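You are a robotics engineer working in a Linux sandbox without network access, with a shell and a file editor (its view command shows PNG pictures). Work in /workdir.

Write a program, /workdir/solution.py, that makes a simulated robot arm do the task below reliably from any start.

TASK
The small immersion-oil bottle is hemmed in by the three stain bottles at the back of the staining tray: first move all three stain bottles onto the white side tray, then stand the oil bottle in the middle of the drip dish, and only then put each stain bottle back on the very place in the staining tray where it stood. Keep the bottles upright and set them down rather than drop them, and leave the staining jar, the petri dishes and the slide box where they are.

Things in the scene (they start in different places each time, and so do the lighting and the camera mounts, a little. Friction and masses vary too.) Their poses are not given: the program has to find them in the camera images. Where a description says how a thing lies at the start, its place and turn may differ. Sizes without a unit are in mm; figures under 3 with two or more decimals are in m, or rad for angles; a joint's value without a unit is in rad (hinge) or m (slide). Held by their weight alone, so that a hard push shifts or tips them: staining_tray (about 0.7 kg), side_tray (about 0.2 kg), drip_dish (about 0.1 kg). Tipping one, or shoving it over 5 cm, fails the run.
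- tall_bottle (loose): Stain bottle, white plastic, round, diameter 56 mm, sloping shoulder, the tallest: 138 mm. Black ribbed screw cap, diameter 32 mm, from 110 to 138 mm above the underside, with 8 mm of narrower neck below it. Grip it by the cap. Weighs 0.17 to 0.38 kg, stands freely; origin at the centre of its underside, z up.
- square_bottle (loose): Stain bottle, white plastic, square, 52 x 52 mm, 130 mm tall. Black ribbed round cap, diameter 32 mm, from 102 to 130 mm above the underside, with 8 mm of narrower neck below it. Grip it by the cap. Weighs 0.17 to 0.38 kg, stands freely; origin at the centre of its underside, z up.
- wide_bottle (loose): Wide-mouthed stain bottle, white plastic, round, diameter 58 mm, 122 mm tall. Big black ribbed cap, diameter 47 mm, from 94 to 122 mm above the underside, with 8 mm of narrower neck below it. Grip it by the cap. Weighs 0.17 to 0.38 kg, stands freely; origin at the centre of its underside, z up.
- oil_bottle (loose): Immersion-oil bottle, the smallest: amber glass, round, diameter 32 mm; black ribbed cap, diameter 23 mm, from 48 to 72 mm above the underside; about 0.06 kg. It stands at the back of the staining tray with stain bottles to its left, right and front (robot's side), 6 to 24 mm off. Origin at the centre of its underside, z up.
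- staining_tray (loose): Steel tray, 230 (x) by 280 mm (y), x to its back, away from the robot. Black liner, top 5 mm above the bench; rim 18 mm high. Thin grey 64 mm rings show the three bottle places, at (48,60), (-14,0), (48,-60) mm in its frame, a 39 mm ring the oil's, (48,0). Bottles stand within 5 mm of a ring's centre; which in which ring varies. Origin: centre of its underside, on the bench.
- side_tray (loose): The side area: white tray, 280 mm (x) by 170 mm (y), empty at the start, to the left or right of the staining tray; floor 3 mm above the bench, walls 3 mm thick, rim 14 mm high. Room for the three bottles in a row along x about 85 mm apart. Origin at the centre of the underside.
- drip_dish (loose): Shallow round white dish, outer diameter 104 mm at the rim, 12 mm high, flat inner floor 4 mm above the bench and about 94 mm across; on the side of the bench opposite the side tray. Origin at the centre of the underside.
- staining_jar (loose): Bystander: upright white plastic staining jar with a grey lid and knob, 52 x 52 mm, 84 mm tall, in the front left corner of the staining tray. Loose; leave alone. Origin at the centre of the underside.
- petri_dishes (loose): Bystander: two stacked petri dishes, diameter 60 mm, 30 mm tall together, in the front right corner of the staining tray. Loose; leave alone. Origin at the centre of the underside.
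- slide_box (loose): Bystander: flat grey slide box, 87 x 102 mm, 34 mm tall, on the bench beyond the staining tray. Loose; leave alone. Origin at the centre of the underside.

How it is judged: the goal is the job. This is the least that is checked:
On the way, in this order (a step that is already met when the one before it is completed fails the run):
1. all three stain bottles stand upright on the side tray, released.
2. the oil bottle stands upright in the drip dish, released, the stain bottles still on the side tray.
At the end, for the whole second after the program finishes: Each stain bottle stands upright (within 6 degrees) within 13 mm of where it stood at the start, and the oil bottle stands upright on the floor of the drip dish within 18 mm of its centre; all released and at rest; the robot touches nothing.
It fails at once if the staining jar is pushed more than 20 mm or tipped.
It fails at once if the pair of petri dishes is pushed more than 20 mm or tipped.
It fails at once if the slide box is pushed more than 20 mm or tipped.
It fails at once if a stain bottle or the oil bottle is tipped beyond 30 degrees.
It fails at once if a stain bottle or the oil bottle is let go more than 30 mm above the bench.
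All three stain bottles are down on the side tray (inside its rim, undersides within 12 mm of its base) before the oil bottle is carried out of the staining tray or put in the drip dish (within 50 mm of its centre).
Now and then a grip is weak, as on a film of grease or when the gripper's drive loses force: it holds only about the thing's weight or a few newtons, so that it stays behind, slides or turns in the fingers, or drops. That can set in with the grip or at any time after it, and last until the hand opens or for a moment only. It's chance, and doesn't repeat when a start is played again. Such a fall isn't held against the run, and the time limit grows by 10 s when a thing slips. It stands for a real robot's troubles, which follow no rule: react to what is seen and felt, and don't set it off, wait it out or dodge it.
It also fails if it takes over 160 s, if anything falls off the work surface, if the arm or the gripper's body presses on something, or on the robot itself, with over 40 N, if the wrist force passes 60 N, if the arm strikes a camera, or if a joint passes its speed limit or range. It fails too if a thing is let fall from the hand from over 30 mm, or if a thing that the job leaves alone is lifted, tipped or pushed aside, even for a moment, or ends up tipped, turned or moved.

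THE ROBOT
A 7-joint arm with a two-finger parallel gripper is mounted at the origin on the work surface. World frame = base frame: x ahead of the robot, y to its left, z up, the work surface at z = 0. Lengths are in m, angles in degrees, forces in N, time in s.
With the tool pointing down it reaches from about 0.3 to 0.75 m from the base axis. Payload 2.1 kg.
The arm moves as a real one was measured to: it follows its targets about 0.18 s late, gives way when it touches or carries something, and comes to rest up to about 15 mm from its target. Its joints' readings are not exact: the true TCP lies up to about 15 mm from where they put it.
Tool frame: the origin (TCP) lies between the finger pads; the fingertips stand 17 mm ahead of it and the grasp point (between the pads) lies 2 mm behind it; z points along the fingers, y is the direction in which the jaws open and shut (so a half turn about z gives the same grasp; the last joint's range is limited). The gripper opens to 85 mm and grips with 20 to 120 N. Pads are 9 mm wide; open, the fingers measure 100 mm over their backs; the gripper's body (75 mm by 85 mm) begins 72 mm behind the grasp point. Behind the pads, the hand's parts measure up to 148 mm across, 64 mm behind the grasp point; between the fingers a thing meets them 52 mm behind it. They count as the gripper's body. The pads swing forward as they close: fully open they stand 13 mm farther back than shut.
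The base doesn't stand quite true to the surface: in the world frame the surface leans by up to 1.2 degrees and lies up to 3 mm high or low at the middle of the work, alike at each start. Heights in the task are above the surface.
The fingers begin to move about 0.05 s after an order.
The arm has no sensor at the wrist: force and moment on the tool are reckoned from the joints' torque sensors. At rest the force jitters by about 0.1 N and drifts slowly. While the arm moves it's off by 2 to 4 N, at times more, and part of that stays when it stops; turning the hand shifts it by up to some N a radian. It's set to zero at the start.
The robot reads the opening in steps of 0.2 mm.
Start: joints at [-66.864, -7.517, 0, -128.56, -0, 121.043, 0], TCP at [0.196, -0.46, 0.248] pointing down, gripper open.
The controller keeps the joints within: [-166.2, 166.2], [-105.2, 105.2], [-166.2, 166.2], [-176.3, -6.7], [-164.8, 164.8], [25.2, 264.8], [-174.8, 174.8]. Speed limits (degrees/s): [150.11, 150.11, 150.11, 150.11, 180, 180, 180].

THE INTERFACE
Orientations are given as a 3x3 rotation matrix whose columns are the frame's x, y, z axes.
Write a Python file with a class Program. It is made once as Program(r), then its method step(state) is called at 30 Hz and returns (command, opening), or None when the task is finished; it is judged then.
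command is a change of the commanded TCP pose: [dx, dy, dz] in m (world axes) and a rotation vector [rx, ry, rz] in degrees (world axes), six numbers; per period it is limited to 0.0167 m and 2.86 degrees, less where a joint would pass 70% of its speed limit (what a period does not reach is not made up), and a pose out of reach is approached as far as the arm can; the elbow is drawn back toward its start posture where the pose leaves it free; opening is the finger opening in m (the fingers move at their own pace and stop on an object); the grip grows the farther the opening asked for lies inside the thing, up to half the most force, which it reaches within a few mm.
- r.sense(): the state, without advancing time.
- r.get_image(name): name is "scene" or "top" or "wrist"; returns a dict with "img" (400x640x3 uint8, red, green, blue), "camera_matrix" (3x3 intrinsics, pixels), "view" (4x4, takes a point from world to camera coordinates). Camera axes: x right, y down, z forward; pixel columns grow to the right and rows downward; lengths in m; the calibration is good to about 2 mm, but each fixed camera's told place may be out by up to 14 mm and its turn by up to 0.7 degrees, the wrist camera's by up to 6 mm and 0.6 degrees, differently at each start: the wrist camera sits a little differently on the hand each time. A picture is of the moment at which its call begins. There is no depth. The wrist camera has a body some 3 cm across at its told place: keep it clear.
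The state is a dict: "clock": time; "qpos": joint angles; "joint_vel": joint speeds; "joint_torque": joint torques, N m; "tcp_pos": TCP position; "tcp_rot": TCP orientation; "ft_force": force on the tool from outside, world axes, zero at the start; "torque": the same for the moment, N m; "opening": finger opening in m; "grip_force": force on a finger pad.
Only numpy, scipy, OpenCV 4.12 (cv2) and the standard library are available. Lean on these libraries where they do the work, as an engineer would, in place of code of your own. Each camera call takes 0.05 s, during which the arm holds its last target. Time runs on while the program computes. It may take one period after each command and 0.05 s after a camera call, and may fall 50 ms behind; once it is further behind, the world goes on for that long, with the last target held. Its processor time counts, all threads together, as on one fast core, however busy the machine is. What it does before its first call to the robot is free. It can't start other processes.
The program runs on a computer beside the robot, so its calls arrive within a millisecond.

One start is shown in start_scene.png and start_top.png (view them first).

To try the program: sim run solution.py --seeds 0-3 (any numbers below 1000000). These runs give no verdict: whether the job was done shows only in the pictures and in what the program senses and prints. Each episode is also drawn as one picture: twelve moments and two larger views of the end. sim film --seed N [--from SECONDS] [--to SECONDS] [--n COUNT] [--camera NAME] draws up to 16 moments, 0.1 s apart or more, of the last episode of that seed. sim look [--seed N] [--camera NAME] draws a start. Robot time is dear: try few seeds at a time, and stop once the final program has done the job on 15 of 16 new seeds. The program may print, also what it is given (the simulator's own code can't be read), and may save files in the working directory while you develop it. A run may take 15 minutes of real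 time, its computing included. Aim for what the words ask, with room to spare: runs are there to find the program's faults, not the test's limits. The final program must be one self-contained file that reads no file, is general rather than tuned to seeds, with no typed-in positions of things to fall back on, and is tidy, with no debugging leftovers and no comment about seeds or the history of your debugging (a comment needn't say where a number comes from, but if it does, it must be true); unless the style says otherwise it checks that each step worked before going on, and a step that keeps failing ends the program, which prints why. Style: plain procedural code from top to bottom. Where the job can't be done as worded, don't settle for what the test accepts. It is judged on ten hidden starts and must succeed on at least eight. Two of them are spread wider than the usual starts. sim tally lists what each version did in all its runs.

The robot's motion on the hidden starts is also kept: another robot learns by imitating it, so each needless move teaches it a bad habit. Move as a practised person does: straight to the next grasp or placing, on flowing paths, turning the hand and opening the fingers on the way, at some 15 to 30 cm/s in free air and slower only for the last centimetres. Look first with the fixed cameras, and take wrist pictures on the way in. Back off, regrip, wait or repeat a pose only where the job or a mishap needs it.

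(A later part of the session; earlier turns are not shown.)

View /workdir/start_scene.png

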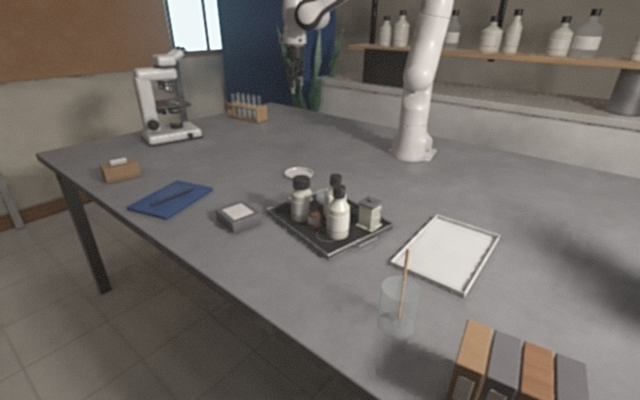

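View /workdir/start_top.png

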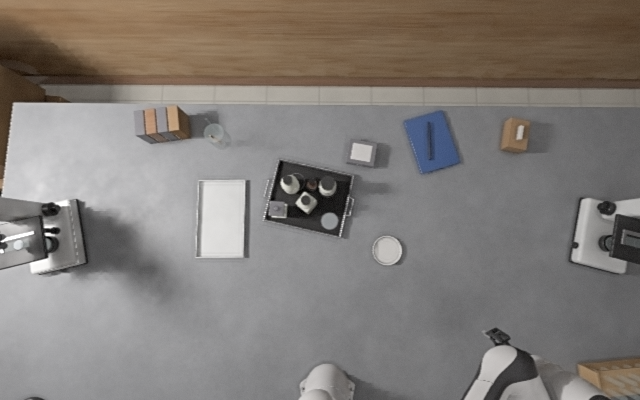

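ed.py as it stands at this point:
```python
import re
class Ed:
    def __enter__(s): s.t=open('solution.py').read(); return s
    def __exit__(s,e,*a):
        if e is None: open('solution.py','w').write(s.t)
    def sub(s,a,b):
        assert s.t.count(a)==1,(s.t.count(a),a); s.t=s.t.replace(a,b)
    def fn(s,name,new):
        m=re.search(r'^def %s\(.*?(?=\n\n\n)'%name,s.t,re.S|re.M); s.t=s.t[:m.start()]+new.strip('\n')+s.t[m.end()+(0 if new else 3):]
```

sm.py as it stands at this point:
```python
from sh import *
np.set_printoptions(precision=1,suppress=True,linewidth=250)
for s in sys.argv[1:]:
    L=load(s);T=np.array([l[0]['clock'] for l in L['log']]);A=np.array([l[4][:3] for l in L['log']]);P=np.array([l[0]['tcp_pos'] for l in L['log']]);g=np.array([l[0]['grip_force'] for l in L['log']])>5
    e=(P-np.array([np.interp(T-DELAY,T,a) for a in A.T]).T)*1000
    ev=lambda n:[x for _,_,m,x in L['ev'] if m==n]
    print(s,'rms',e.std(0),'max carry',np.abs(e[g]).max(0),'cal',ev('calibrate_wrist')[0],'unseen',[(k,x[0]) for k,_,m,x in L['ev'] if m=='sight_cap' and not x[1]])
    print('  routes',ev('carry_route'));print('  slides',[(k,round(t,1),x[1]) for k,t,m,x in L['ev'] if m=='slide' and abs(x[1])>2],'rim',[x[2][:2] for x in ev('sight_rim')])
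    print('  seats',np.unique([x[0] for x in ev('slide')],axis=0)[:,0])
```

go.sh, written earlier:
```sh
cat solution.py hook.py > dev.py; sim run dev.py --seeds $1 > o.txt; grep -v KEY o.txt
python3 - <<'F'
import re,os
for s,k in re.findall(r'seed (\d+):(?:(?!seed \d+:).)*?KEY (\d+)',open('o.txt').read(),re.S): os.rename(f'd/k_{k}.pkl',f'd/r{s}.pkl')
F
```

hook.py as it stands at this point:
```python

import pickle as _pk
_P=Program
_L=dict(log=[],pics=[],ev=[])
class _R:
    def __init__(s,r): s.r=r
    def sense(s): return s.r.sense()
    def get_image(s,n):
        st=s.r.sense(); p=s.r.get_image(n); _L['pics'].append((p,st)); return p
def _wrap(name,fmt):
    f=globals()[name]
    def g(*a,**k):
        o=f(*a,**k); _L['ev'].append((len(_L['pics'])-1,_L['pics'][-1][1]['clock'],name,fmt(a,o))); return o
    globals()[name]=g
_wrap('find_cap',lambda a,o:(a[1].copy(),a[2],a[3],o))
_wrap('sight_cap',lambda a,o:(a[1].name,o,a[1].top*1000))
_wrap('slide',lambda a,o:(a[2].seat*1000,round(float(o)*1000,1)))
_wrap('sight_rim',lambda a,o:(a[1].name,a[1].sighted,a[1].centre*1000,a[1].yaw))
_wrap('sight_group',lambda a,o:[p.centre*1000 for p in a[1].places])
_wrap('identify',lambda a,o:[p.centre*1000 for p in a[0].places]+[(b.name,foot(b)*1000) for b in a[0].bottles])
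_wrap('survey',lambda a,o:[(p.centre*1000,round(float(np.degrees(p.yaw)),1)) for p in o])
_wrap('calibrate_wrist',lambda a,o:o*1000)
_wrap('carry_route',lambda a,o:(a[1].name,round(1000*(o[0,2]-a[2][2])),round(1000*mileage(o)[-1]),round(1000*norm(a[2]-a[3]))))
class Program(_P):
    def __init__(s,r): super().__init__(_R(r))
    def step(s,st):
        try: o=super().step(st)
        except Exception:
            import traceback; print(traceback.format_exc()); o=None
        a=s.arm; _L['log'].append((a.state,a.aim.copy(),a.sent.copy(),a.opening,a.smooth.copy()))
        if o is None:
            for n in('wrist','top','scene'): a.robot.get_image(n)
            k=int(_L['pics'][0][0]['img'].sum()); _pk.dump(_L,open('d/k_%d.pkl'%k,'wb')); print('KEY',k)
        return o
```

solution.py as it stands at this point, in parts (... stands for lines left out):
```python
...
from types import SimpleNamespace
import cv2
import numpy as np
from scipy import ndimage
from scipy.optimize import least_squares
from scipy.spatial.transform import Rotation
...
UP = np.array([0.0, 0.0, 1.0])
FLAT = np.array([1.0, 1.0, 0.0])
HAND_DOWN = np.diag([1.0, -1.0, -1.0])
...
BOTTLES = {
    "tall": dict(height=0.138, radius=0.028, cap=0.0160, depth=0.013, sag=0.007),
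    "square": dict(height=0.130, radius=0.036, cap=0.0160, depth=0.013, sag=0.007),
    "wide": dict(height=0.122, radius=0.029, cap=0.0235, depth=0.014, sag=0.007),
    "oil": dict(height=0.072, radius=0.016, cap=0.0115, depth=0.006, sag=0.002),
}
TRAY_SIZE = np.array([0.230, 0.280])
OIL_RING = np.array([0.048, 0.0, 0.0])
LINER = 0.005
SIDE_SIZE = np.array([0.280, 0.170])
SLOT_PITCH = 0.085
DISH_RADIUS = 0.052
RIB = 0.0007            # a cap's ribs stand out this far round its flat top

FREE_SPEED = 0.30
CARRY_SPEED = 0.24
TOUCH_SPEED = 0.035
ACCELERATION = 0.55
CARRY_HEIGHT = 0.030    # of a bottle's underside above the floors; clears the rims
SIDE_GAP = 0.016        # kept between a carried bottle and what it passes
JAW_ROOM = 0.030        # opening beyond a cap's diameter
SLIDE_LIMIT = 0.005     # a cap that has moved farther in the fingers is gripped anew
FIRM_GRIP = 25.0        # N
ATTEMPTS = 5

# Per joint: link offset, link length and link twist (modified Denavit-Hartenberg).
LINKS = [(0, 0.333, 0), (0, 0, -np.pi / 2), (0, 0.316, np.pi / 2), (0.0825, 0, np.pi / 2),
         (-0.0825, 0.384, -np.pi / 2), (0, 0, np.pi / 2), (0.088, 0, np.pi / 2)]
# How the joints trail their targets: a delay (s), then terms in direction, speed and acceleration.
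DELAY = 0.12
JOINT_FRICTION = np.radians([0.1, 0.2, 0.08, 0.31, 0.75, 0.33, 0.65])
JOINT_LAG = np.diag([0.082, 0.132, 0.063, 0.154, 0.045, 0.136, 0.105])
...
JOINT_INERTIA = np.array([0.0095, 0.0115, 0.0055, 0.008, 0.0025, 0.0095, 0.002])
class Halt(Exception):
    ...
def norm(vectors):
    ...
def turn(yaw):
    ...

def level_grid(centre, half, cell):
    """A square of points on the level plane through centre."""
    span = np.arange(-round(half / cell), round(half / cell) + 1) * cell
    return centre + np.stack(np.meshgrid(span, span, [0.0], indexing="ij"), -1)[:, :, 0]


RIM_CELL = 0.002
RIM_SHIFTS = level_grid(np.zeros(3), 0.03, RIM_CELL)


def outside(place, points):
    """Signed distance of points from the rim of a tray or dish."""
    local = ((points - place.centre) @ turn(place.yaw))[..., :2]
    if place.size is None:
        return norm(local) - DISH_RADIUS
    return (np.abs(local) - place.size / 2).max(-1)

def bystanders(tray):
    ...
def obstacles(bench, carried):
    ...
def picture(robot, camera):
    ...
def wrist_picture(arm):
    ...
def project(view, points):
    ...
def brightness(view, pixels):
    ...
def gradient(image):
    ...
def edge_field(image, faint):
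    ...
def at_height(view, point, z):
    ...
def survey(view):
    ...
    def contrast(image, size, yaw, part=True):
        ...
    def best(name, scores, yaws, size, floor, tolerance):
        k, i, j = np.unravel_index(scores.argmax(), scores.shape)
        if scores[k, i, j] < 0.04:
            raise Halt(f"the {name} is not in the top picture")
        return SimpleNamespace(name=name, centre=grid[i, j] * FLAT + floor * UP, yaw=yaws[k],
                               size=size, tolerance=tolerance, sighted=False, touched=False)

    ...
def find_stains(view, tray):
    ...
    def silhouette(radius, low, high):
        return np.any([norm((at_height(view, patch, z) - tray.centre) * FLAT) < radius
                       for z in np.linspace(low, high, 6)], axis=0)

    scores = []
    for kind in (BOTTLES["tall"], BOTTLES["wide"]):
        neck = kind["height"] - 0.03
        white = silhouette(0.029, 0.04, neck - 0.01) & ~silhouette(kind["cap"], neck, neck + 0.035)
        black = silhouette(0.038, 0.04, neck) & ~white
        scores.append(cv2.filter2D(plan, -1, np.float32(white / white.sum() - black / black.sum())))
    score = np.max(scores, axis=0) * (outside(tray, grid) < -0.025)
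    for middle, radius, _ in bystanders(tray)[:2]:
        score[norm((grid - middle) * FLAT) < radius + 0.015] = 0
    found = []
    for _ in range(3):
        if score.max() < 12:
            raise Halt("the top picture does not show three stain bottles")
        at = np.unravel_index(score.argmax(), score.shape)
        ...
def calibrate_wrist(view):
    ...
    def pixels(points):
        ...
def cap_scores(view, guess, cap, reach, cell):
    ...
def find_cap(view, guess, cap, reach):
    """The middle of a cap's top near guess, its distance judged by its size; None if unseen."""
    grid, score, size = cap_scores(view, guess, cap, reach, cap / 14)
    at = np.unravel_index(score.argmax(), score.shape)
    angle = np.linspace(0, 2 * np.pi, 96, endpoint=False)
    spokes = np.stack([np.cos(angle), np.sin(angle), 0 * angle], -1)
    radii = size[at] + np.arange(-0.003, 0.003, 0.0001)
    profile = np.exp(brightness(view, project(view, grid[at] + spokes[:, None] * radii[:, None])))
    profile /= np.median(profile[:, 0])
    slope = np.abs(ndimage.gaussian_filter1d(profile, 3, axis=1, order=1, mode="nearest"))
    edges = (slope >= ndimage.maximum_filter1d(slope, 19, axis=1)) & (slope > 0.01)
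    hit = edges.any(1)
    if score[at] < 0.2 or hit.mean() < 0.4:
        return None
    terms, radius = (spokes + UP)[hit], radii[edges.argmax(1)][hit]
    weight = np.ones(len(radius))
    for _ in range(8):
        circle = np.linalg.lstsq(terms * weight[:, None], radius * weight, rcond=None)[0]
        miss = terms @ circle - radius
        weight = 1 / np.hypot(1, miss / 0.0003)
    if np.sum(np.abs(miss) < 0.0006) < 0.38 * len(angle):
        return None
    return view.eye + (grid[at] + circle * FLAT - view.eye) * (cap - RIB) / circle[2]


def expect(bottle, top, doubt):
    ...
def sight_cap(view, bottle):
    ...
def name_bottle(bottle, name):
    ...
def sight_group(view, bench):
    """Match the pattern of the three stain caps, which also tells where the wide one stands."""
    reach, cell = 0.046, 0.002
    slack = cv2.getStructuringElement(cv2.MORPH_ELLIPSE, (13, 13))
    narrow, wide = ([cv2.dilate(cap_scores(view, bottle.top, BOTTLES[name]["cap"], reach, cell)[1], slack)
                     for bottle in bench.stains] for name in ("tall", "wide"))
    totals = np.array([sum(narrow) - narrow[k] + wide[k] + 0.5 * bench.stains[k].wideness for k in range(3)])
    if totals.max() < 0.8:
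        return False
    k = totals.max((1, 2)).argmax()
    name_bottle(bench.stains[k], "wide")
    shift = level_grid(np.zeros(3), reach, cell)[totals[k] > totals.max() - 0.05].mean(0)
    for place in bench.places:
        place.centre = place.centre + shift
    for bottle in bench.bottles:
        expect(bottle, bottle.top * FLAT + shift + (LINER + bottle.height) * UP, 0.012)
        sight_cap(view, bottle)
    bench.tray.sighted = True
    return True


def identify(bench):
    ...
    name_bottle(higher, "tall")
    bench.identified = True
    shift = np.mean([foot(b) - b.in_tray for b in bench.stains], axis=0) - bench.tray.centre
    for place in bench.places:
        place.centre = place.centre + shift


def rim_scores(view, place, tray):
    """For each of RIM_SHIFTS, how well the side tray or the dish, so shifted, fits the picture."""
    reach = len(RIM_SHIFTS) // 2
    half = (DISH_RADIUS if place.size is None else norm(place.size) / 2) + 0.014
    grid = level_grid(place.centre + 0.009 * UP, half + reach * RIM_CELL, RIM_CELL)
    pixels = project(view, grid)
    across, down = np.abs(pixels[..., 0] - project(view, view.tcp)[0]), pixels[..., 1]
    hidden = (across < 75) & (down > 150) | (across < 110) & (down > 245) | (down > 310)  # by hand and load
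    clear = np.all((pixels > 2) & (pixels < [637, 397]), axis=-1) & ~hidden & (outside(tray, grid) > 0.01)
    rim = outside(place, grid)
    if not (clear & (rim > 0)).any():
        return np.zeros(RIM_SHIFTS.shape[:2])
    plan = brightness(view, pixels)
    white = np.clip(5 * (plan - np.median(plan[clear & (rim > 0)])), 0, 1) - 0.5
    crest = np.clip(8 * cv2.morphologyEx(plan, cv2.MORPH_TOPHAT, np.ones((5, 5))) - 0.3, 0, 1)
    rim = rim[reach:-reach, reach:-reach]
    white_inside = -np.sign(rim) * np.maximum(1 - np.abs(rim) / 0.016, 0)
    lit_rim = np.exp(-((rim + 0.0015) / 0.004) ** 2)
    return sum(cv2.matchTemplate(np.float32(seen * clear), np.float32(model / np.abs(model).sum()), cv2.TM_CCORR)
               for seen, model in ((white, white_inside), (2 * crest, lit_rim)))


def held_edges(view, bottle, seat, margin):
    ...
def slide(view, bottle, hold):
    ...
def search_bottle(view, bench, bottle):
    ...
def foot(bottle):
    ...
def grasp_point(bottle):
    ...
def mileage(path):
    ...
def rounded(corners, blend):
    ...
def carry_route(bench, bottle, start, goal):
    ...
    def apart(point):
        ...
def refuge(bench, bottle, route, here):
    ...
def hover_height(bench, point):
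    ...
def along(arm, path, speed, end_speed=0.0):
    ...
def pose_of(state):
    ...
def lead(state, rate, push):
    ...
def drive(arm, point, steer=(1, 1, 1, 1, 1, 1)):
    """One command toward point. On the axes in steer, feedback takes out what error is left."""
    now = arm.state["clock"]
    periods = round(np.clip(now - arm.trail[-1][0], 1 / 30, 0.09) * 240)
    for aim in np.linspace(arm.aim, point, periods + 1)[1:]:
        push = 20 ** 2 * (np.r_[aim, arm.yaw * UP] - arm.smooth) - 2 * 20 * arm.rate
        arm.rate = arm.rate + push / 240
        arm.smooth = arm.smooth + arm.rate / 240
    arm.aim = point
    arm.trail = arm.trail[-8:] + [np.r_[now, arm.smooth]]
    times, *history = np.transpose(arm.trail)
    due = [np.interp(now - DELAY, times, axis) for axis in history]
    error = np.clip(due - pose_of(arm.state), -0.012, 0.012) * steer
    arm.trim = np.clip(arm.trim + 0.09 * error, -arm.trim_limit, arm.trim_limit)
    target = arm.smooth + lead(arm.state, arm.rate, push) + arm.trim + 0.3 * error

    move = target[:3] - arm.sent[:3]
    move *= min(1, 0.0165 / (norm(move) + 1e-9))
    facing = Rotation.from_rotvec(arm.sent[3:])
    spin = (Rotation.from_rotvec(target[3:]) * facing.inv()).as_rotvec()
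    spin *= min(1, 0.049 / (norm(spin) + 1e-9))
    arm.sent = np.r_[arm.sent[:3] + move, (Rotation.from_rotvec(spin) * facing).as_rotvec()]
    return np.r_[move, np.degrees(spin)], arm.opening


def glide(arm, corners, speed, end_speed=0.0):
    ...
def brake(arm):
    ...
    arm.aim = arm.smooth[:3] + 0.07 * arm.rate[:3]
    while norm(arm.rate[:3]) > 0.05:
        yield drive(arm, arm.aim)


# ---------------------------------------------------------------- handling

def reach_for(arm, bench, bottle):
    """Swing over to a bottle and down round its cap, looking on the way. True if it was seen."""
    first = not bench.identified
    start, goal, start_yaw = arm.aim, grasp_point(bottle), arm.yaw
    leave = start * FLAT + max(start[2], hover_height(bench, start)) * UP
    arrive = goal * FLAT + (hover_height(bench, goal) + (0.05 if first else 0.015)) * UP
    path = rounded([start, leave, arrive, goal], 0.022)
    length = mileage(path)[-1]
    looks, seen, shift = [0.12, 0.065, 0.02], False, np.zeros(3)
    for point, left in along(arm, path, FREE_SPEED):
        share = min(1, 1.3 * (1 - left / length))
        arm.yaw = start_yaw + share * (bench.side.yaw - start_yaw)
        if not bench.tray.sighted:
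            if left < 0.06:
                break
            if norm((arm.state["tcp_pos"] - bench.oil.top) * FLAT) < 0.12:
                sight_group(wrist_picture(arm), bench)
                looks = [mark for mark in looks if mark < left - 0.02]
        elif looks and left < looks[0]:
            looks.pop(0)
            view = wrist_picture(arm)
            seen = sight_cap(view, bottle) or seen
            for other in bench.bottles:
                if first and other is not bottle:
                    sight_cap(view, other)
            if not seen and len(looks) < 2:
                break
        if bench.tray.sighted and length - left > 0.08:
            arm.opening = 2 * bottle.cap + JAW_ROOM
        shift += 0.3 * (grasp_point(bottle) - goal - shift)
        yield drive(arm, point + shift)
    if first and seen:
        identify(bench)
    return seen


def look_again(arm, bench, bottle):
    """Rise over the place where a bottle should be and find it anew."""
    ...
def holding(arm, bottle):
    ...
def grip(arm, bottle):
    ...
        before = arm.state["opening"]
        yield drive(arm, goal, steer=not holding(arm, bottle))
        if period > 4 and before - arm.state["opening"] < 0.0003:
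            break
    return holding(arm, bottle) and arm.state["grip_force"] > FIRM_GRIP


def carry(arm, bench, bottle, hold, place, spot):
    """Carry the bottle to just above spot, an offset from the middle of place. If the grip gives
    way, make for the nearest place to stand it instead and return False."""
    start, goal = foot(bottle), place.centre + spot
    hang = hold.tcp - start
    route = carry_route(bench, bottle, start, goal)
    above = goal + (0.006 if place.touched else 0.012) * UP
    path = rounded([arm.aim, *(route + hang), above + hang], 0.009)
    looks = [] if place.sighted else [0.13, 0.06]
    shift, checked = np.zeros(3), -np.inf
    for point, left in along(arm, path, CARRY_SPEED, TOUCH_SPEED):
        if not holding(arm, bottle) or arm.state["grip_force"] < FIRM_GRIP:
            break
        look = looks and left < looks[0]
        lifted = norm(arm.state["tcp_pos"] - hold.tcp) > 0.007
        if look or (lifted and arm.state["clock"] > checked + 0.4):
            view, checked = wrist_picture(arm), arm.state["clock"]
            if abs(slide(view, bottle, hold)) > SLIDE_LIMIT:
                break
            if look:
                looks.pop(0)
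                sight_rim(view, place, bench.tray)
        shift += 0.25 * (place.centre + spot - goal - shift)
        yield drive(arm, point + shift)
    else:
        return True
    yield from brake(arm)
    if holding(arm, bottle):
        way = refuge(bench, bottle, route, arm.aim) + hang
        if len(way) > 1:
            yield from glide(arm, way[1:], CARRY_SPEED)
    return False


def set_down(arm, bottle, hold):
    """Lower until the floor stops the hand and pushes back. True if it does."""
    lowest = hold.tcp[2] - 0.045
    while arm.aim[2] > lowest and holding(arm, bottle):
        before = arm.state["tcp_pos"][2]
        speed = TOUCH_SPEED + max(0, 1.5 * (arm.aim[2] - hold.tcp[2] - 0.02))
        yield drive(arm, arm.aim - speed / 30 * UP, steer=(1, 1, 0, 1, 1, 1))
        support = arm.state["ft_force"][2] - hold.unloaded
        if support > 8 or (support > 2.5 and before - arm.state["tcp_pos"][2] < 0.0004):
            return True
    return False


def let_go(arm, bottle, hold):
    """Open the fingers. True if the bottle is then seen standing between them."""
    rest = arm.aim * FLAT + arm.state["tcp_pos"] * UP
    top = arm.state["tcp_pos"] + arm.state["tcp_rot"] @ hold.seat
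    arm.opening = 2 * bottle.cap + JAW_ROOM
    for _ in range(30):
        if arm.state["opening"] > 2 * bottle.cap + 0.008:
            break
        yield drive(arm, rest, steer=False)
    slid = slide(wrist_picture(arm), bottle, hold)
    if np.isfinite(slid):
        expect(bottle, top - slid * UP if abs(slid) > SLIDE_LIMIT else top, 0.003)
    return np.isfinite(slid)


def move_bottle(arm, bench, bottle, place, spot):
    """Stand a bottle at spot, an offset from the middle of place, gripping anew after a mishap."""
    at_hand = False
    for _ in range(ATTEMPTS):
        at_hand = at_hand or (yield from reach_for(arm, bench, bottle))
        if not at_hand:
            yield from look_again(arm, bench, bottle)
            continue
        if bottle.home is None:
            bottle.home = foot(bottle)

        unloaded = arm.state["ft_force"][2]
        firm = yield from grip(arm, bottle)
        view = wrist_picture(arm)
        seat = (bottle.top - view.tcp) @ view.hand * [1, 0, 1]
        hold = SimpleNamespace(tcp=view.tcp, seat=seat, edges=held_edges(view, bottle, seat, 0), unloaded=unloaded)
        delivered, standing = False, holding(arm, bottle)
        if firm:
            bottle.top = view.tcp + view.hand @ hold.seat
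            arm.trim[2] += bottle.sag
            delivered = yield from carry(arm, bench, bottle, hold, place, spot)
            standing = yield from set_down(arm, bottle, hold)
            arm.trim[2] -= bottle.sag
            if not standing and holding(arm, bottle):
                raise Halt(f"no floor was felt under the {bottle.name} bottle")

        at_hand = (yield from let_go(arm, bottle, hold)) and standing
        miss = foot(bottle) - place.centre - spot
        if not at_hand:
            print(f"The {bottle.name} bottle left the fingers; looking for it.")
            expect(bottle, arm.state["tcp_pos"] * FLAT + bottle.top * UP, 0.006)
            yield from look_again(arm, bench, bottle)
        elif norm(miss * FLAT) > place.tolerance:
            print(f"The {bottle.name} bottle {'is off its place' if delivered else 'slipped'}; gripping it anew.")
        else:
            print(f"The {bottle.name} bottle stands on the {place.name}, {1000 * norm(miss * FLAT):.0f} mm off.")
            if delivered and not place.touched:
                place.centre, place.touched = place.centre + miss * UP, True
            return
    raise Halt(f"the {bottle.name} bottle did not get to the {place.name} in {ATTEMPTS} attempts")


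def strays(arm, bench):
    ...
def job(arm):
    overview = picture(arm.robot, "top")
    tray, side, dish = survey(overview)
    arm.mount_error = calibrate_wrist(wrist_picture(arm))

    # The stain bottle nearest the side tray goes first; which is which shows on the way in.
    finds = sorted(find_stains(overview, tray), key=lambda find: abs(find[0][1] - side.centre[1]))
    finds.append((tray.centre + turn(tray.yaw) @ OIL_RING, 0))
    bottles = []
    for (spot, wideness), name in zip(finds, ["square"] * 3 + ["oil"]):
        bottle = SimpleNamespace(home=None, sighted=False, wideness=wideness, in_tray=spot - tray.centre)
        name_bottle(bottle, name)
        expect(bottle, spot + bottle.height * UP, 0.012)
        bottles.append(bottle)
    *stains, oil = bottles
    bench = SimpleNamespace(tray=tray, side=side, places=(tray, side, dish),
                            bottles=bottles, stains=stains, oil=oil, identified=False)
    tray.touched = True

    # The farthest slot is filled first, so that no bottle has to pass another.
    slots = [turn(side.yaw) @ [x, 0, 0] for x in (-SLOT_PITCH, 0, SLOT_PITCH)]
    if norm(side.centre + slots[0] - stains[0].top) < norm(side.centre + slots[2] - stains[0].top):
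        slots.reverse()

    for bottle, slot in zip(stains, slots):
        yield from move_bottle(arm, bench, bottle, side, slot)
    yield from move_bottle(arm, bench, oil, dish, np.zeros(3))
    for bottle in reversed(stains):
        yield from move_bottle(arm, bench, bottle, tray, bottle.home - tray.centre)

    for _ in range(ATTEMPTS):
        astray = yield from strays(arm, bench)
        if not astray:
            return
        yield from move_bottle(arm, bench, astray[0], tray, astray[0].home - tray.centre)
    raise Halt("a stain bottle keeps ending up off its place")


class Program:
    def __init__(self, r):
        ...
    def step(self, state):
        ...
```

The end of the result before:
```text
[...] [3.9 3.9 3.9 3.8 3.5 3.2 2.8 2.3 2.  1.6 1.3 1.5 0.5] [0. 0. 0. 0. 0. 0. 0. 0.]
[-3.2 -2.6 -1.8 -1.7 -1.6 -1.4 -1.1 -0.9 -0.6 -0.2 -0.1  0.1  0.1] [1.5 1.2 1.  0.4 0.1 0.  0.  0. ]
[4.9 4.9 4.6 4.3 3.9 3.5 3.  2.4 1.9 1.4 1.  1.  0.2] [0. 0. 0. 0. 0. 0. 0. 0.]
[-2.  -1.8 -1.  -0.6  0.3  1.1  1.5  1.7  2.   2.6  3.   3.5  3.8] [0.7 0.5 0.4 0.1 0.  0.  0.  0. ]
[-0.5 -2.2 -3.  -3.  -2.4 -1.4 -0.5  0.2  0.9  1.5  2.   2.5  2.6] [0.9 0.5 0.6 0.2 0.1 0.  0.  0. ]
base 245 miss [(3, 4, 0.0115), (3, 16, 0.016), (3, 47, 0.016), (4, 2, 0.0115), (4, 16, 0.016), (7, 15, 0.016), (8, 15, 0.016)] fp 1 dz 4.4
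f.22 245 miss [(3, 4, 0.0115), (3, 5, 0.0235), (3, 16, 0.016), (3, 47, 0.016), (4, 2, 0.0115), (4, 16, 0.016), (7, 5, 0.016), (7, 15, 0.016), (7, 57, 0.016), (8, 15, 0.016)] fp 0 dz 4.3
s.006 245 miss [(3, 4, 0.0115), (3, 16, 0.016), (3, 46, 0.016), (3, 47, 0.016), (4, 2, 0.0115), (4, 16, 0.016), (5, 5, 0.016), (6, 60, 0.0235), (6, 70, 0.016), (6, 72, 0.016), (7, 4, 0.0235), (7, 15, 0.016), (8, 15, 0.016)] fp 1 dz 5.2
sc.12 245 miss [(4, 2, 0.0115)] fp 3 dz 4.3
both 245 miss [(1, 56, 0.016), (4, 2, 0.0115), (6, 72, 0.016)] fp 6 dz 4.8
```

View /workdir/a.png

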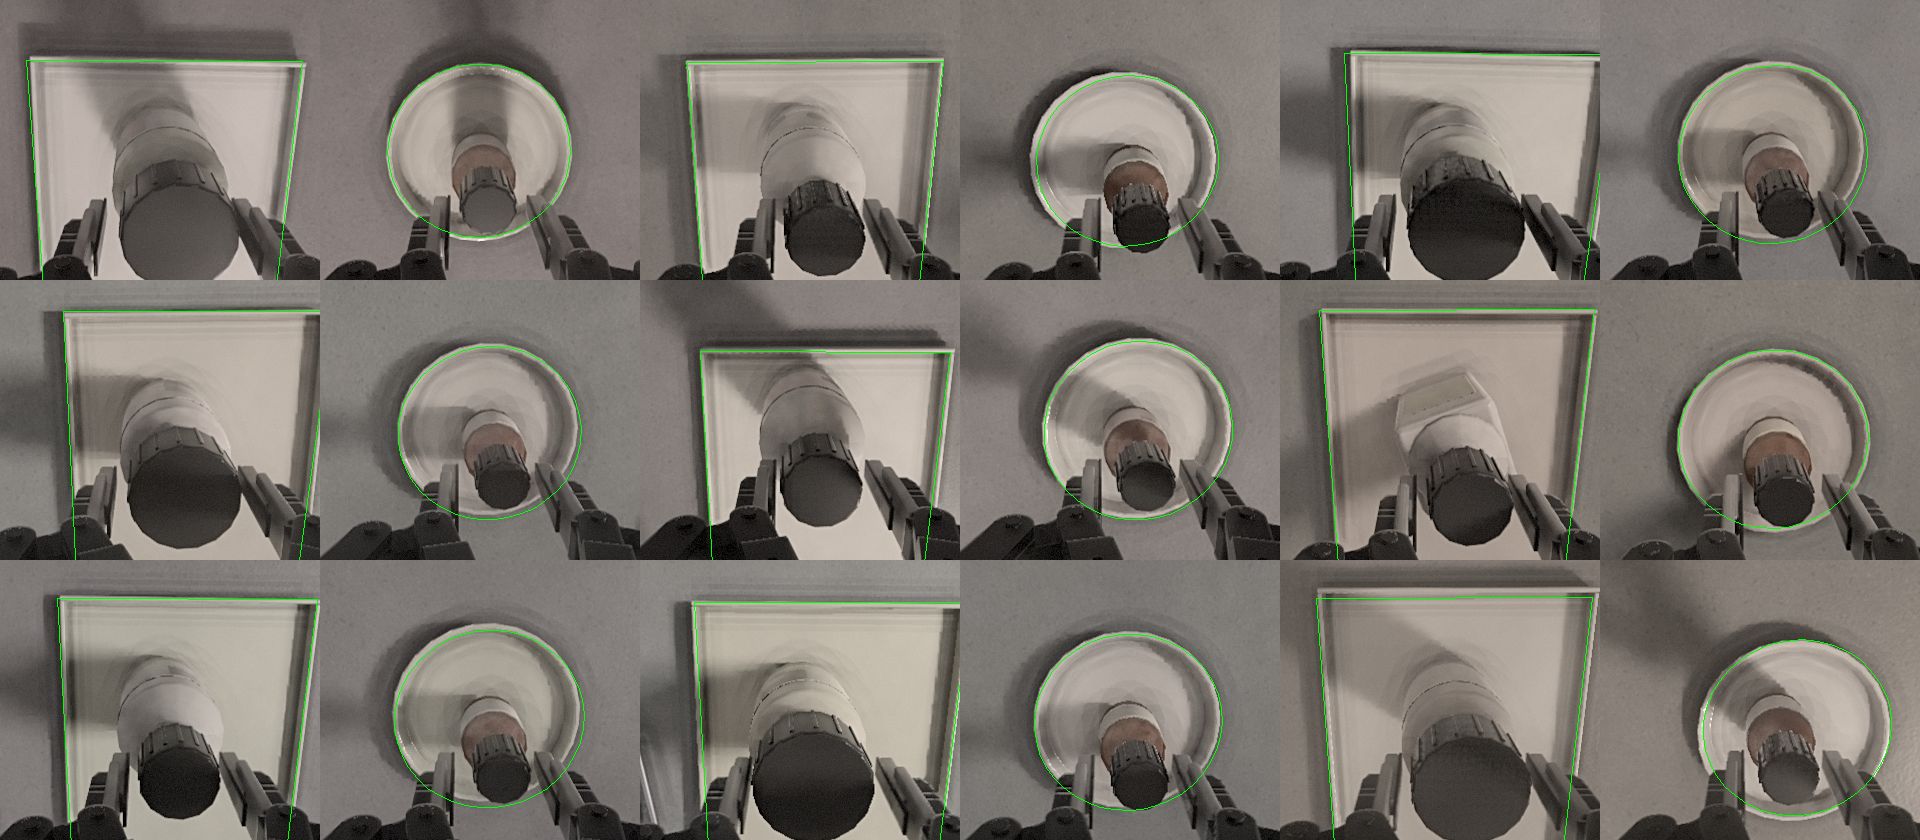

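```bash
cd /workdir; python3 - <<'E'
from ed import Ed
with Ed() as e:
    e.sub("RIM_CELL = 0.002\nRIM_SHIFTS = level_grid(np.zeros(3), 0.03, RIM_CELL)\n\n\n","")
    e.fn('rim_scores','''
def sight_rim(view, place, tray):
    """Correct the place of the side tray or the dish by its outline, summed over all views so far."""
    cell, reach = 0.002, 15
    if place.votes is None:
        shifts = level_grid(np.zeros(3), reach * cell, cell)
        place.candidates, place.votes = place.centre + shifts, -(norm(shifts) / 0.06) ** 2
    told = SimpleNamespace(centre=place.candidates[reach, reach], yaw=place.yaw, size=place.size)
    half = (DISH_RADIUS if place.size is None else norm(place.size) / 2) + 0.014
    grid = level_grid(told.centre + 0.009 * UP, half + reach * cell, cell)
    pixels, rim = project(view, grid), outside(told, grid)
    across, down = np.abs(pixels[..., 0] - project(view, view.tcp)[0]), pixels[..., 1]
    behind_hand = (across < 75) & (down > 150) | (across < 110) & (down > 245) | (down > 310)
    clear = np.all((pixels > 2) & (pixels < [637, 397]), axis=-1) & ~behind_hand & (outside(tray, grid) > 0.01)
    if not (clear & (rim > 0)).any():
        return
    plan = brightness(view, pixels)
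    white = np.clip(5 * (plan - np.median(plan[clear & (rim > 0)])), 0, 1) - 0.5
    crest = np.clip(16 * cv2.morphologyEx(plan, cv2.MORPH_TOPHAT, np.ones((5, 5))) - 0.6, 0, 2)
    rim = rim[reach:-reach, reach:-reach]
    white_inside = -np.sign(rim) * np.maximum(1 - np.abs(rim) / 0.016, 0)
    lit_rim = np.exp(-((rim + 0.0015) / 0.004) ** 2)
    for seen, model in ((white, white_inside), (crest, lit_rim)):
        place.votes += cv2.matchTemplate(np.float32(seen * clear), np.float32(model / np.abs(model).sum()),
                                         cv2.TM_CCORR)
    if place.votes.max() > 0.4:
        place.centre = place.candidates[peak(place.votes)]
''')
    e.sub("def turn(","def peak(scores):\n    return np.unravel_index(scores.argmax(), scores.shape)\n\n\ndef turn(")
    e.t=e.t.replace("= np.unravel_index(scores.argmax(), scores.shape)","= peak(scores)").replace("np.unravel_index(score.argmax(), score.shape)","peak(score)")
    e.sub("tolerance=tolerance, sighted=False,","tolerance=tolerance, votes=None,")
    e.t=e.t.replace("bench.tray.sighted","bench.sighted");e.sub("identified=False","sighted=False, identified=False")
    e.sub("score[at] < 0.2 ","score[at] < 0.15 ")
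    e.sub("SLOT_PITCH = 0.085","SLOT_PITCH = 0.083");e.sub("CARRY_HEIGHT = 0.030","CARRY_HEIGHT = 0.035")
    e.sub("+ 0.3 * error","+ error * [0.7, 0.3, 0.3, 0.3, 0.3, 0.3]")
    e.fn('reach_for','''
def reach_for(arm, bench, bottle):
    """Swing over to a bottle and down round its cap, looking on the way. True if the hand gets there."""
    start, goal, start_yaw = arm.aim, grasp_point(bottle), arm.yaw
    leave = start * FLAT + max(start[2], hover_height(bench, start)) * UP
    arrive = goal * FLAT + (hover_height(bench, goal) + (0.015 if bench.identified else 0.05)) * UP
    path = rounded([start, leave, arrive, goal], 0.022)
    length = mileage(path)[-1]
    looks = [mark for mark in (0.13, 0.055, 0.022) if mark < length]
    shift, unloaded = np.zeros(3), arm.state["ft_force"][2]
    for point, left in along(arm, path, FREE_SPEED):
        if (left < 0.04 and not bottle.sighted) or arm.state["ft_force"][2] > unloaded + BUMP:
            yield from brake(arm)
            return False
        if not bench.sighted:
            if left < 0.1 or norm((arm.state["tcp_pos"] - bench.oil.top) * FLAT) < 0.12:
                sight_group(wrist_picture(arm), bench)
                looks = [mark for mark in (0.14, 0.09, 0.055, 0.022) if mark < left - 0.03]
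        elif looks and left < looks[0]:
            looks.pop(0)
            view = wrist_picture(arm)
            for other in bench.bottles:
                if other is bottle or not (other.sighted and bench.identified):
                    sight_cap(view, other)
        arm.yaw = start_yaw + min(1, 1.3 * (1 - left / length)) * (bench.side.yaw - start_yaw)
        if length - left > 0.06 or left < 0.1:
            arm.opening = 2 * bottle.cap + JAW_ROOM
        shift += 0.3 * (grasp_point(bottle) - goal - shift)
        yield drive(arm, point + shift)
    if not bench.identified:
        identify(bench)
    return True
''')
    e.sub("if length - left > 0.06 or left < 0.1:","if bench.sighted and (length - left > 0.06 or left < 0.1):")
    e.sub("ATTEMPTS = 5","BUMP = 15.0             # N\nATTEMPTS = 5")
    e.fn('carry','''
def carry(arm, bench, bottle, hold, place, spot):
    """Carry the bottle to just above spot, an offset from the middle of place. If the grip gives
    way, make for the nearest place to stand it instead and return False."""
    start, goal = foot(bottle), place.centre + spot
    hang = hold.tcp - start
    route = carry_route(bench, bottle, start, goal)
    above = goal + (0.006 if place.touched else 0.012) * UP
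    path = rounded([arm.aim, *(route + hang), above + hang], 0.009)
    shift, checked = np.zeros(3), -np.inf
    for point, left in along(arm, path, CARRY_SPEED, TOUCH_SPEED):
        if not still_held(arm, bottle, hold) or arm.state["grip_force"] < FIRM_GRIP:
            break
        if norm(arm.state["tcp_pos"] - hold.tcp) > 0.007 and left > 0.025 and arm.state["clock"] > checked + 0.35:
            view, checked = wrist_picture(arm), arm.state["clock"]
            if abs(slide(view, bottle, hold)) > SLIDE_LIMIT:
                break
            if not place.touched and outside(place, view.tcp) < 0.14:
                sight_rim(view, place, bench.tray)
        shift += 0.2 * (place.centre + spot - goal - shift) * (left < 0.18)
        yield drive(arm, point + shift)
    else:
        return True

    yield from brake(arm)
    way = refuge(bench, bottle, route, arm.aim)[1:] + hang
    if len(way):
        for point, _ in along(arm, rounded([arm.aim, *way], 0.009), CARRY_SPEED):
            if not still_held(arm, bottle, hold):
                yield from brake(arm)
                break
            yield drive(arm, point)
    return False
''')
    e.sub("def grip(",'''def still_held(arm, bottle, hold):
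    """Whether the cap is still between the fingers; as long as it is, its place follows the hand."""
    if holding(arm, bottle):
        bottle.top = arm.state["tcp_pos"] + arm.state["tcp_rot"] @ hold.seat
    return holding(arm, bottle)


def grip(''')
    e.fn('set_down','''
def set_down(arm, bottle, hold):
    """Lower until the floor stops the hand and pushes back. False if the bottle is lost first."""
    while still_held(arm, bottle, hold):
        before = arm.state["tcp_pos"]
        if norm((before - hold.tcp) * FLAT) < 0.01 and before[2] <= hold.tcp[2]:
            return True     # back where it was gripped, which a slack grip would not feel
        if arm.aim[2] < hold.tcp[2] - 0.05:
            raise Halt(f"no floor was felt under the {bottle.name} bottle")
        speed = TOUCH_SPEED + np.clip(4 * (arm.aim[2] - hold.tcp[2] - 0.015), 0, 0.15)
        yield drive(arm, arm.aim - speed / 30 * UP, steer=(1, 1, 0, 1, 1, 1))
        support = arm.state["ft_force"][2] - hold.unloaded
        stalled = before[2] - arm.state["tcp_pos"][2] < 0.0004
        on_shoulder = arm.state["opening"] > 2 * bottle.cap + 0.0015
        if support > 8 or (support > 2.5 and stalled) or on_shoulder:
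            return True
    return False
''')
    e.fn('let_go','''
def let_go(arm, bottle, hold):
    """Open the fingers. True if the bottle is then seen standing between them."""
    rest = arm.aim * FLAT + arm.state["tcp_pos"] * UP
    arm.opening = 2 * bottle.cap + JAW_ROOM
    for _ in range(30):
        if arm.state["opening"] > 2 * bottle.cap + 0.008:
            break
        yield drive(arm, rest, steer=False)
    slid = slide(wrist_picture(arm), bottle, hold)
    if np.isinf(slid):
        return False
    expect(bottle, bottle.top - slid * UP if abs(slid) > SLIDE_LIMIT else bottle.top, 0.003)
    return True
''')
    e.sub("""        delivered, standing = False, holding(arm, bottle)
        if firm:
            bottle.top = view.tcp + view.hand @ hold.seat
""","""        delivered, standing = False, still_held(arm, bottle, hold)
        if firm:
""")
    e.sub("""            if not standing and holding(arm, bottle):
                raise Halt(f"no floor was felt under the {bottle.name} bottle")
""","")
    e.sub("""expect(bottle, arm.state["tcp_pos"] * FLAT + bottle.top * UP, 0.006)""","""expect(bottle, bottle.top * FLAT + (bench.tray.centre[2] + bottle.height) * UP, 0.006)""")
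s=open('hook.py').read().replace("a[1].sighted,a[1].centre","a[1].votes.max(),a[1].centre");open('hook.py','w').write(s)
E
bash go.sh 10-15 | grep -v 'drawn\|stands on.* [0-4] mm'; python3 sm.py 10 11 12 13 14 15
```

```text
seed 10: ran (45.99 s, 0.61 s of it while the program computed)
  peaks (forces smoothed over 0.04 s; joint_speed as a share of its limit): {'wrist_N': 10.99, 'joint_speed': 0.26}
  printed:
seed 11: ran (49.81 s, 0.69 s of it while the program computed)
  peaks (forces smoothed over 0.04 s; joint_speed as a share of its limit): {'wrist_N': 9.19, 'joint_speed': 0.35}
  printed:
seed 12: ran (47.63 s, 0.58 s of it while the program computed)
  peaks (forces smoothed over 0.04 s; joint_speed as a share of its limit): {'wrist_N': 13.91, 'joint_speed': 0.29}
  printed:
    The tall bottle stands on the side tray, 6 mm off.
    The wide bottle stands on the staining tray, 5 mm off.
seed 13: ran (48.17 s, 0.6 s of it while the program computed)
  peaks (forces smoothed over 0.04 s; joint_speed as a share of its limit): {'wrist_N': 7.93, 'joint_speed': 0.4}
  printed:
seed 14: ran (49.2 s, 0.53 s of it while the program computed)
  peaks (forces smoothed over 0.04 s; joint_speed as a share of its limit): {'wrist_N': 11.58, 'joint_speed': 0.36}
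  printed:
seed 15: ran (47.46 s, 0.56 s of it while the program computed)
  peaks (forces smoothed over 0.04 s; joint_speed as a share of its limit): {'wrist_N': 12.53, 'joint_speed': 0.47}
  printed:
6 run
10 rms [2.1 2.1 2.1] max carry [5.9 7.4 7.6] cal [-4.4 -3.4 -1.2] unseen []
  routes [('wide', 35, 282, 278), ('square', 35, 338, 303), ('tall', 35, 377, 360), ('oil', 35, 435, 430), ('tall', 35, 364, 364), ('square', 35, 349, 305), ('wide', 35, 283, 279)]
  slides [(10, 6.8, -5.2), (19, 12.8, -2.6), (29, 19.0, -2.6), (59, 37.7, 2.5), (68, 43.3, 2.5)] rim [array([ 474.3, -300. ]), array([ 474.3, -300. ]), array([ 474.3, -302. ]), array([ 474.3, -302. ]), array([454.3, 390. ])]
  seats [-4.2 -3.4 -3.3 -2.7 -2.4 -1.6  0.1]
11 rms [2.  2.6 2.5] max carry [6.8 6.8 8.8] cal [-5.8  2.9 -0.8] unseen [(2, 'oil'), (3, 'oil'), (4, 'square'), (4, 'oil'), (5, 'oil'), (6, 'oil'), (13, 'oil'), (14, 'tall'), (14, 'oil'), (25, 'square'), (35, 'oil'), (36, 'oil'), (45, 'square')]
  routes [('wide', 35, 345, 336), ('tall', 92, 389, 348), ('square', 92, 437, 425), ('oil', 35, 465, 460), ('square', 35, 433, 431), ('tall', 35, 388, 355), ('wide', 35, 344, 335)]
  slides [(23, 13.6, 2.4), (64, 41.3, -2.4), (74, 47.2, -4.8)] rim [array([412.4, 464.1]), array([412.4, 464.1]), array([ 626.4, -333.9])]
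  seats [-3.2 -2.7 -1.4 -1.1 -1.  -0.7  0.2]
12 rms [1.8 2.6 2.6] max carry [6. 8. 8.] cal [1.4 0.1 5.2] unseen []
  routes [('tall', 35, 313, 313), ('square', 44, 401, 395), ('wide', 35, 492, 453), ('oil', 35, 224, 224), ('wide', 35, 457, 455), ('square', 35, 403, 397), ('tall', 35, 326, 326)]
  slides [(10, 6.8, 2.5), (20, 13.2, -2.4), (31, 20.0, -4.9), (49, 32.8, 7.4), (59, 39.2, -2.5), (68, 45.1, -4.1)] rim [array([ 427.5, -240.5]), array([ 441.5, -244.5]), array([499.5, 373.5])]
  seats [-3.  -2.5 -1.8 -1.7 -1.5 -1.   0.1]
13 rms [2.6 2.3 2. ] max carry [7.6 7.5 7.5] cal [-0.6  4.1  3.8] unseen [(3, 'square'), (4, 'square'), (4, 'square'), (14, 'wide')]
  routes [('square', 35, 350, 330), ('wide', 35, 369, 325), ('tall', 92, 406, 393), ('oil', 35, 283, 283), ('tall', 35, 396, 394), ('wide', 35, 385, 327), ('square', 35, 350, 334)]
  slides [(73, 45.6, 2.5)] rim [array([550.4, 359.6]), array([550.4, 359.6]), array([558.4, 367.6]), array([ 646.4, -240.4]), array([ 646.4, -240.4])]
  seats [-4.  -3.6 -2.4 -2.4 -1.9 -1.4 -0.5]
14 rms [2.4 2.3 2.3] max carry [6.8 8.5 6.9] cal [-3.4  2.1  1.9] unseen [(2, 'square'), (3, 'square')]
  routes [('square', 35, 326, 325), ('wide', 35, 396, 378), ('tall', 39, 502, 441), ('oil', 35, 408, 407), ('tall', 35, 442, 442), ('wide', 35, 411, 381), ('square', 35, 329, 328)]
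  slides [(22, 13.6, 3.3), (33, 20.2, 2.5), (64, 40.8, -4.9)] rim [array([560.2, 379.1]), array([570.2, 385.1]), array([ 584.2, -374.9])]
  seats [-4.2 -3.4 -2.6 -2.2 -2.2 -2.2 -0.2]
15 rms [2.9 2.7 2.2] max carry [7.9 6.  5.9] cal [ 0.5 -5.1  5.8] unseen [(4, 'square'), (5, 'square'), (5, 'square'), (5, 'oil'), (6, 'square'), (7, 'wide'), (14, 'wide'), (24, 'square'), (34, 'oil'), (43, 'square'), (64, 'tall')]
  routes [('tall', 35, 323, 305), ('wide', 35, 344, 287), ('square', 92, 380, 361), ('oil', 35, 265, 265), ('square', 35, 371, 366), ('wide', 35, 346, 289), ('tall', 35, 319, 304)]
  slides [(33, 19.7, 4.1)] rim [array([582.4, 298.8]), array([590.4, 304.8]), array([590.4, 306.8]), array([ 570.4, -247.2]), array([ 570.4, -247.2])]
  seats [-3.9 -3.2 -1.9 -1.5 -1.5 -1.   0. ]
```

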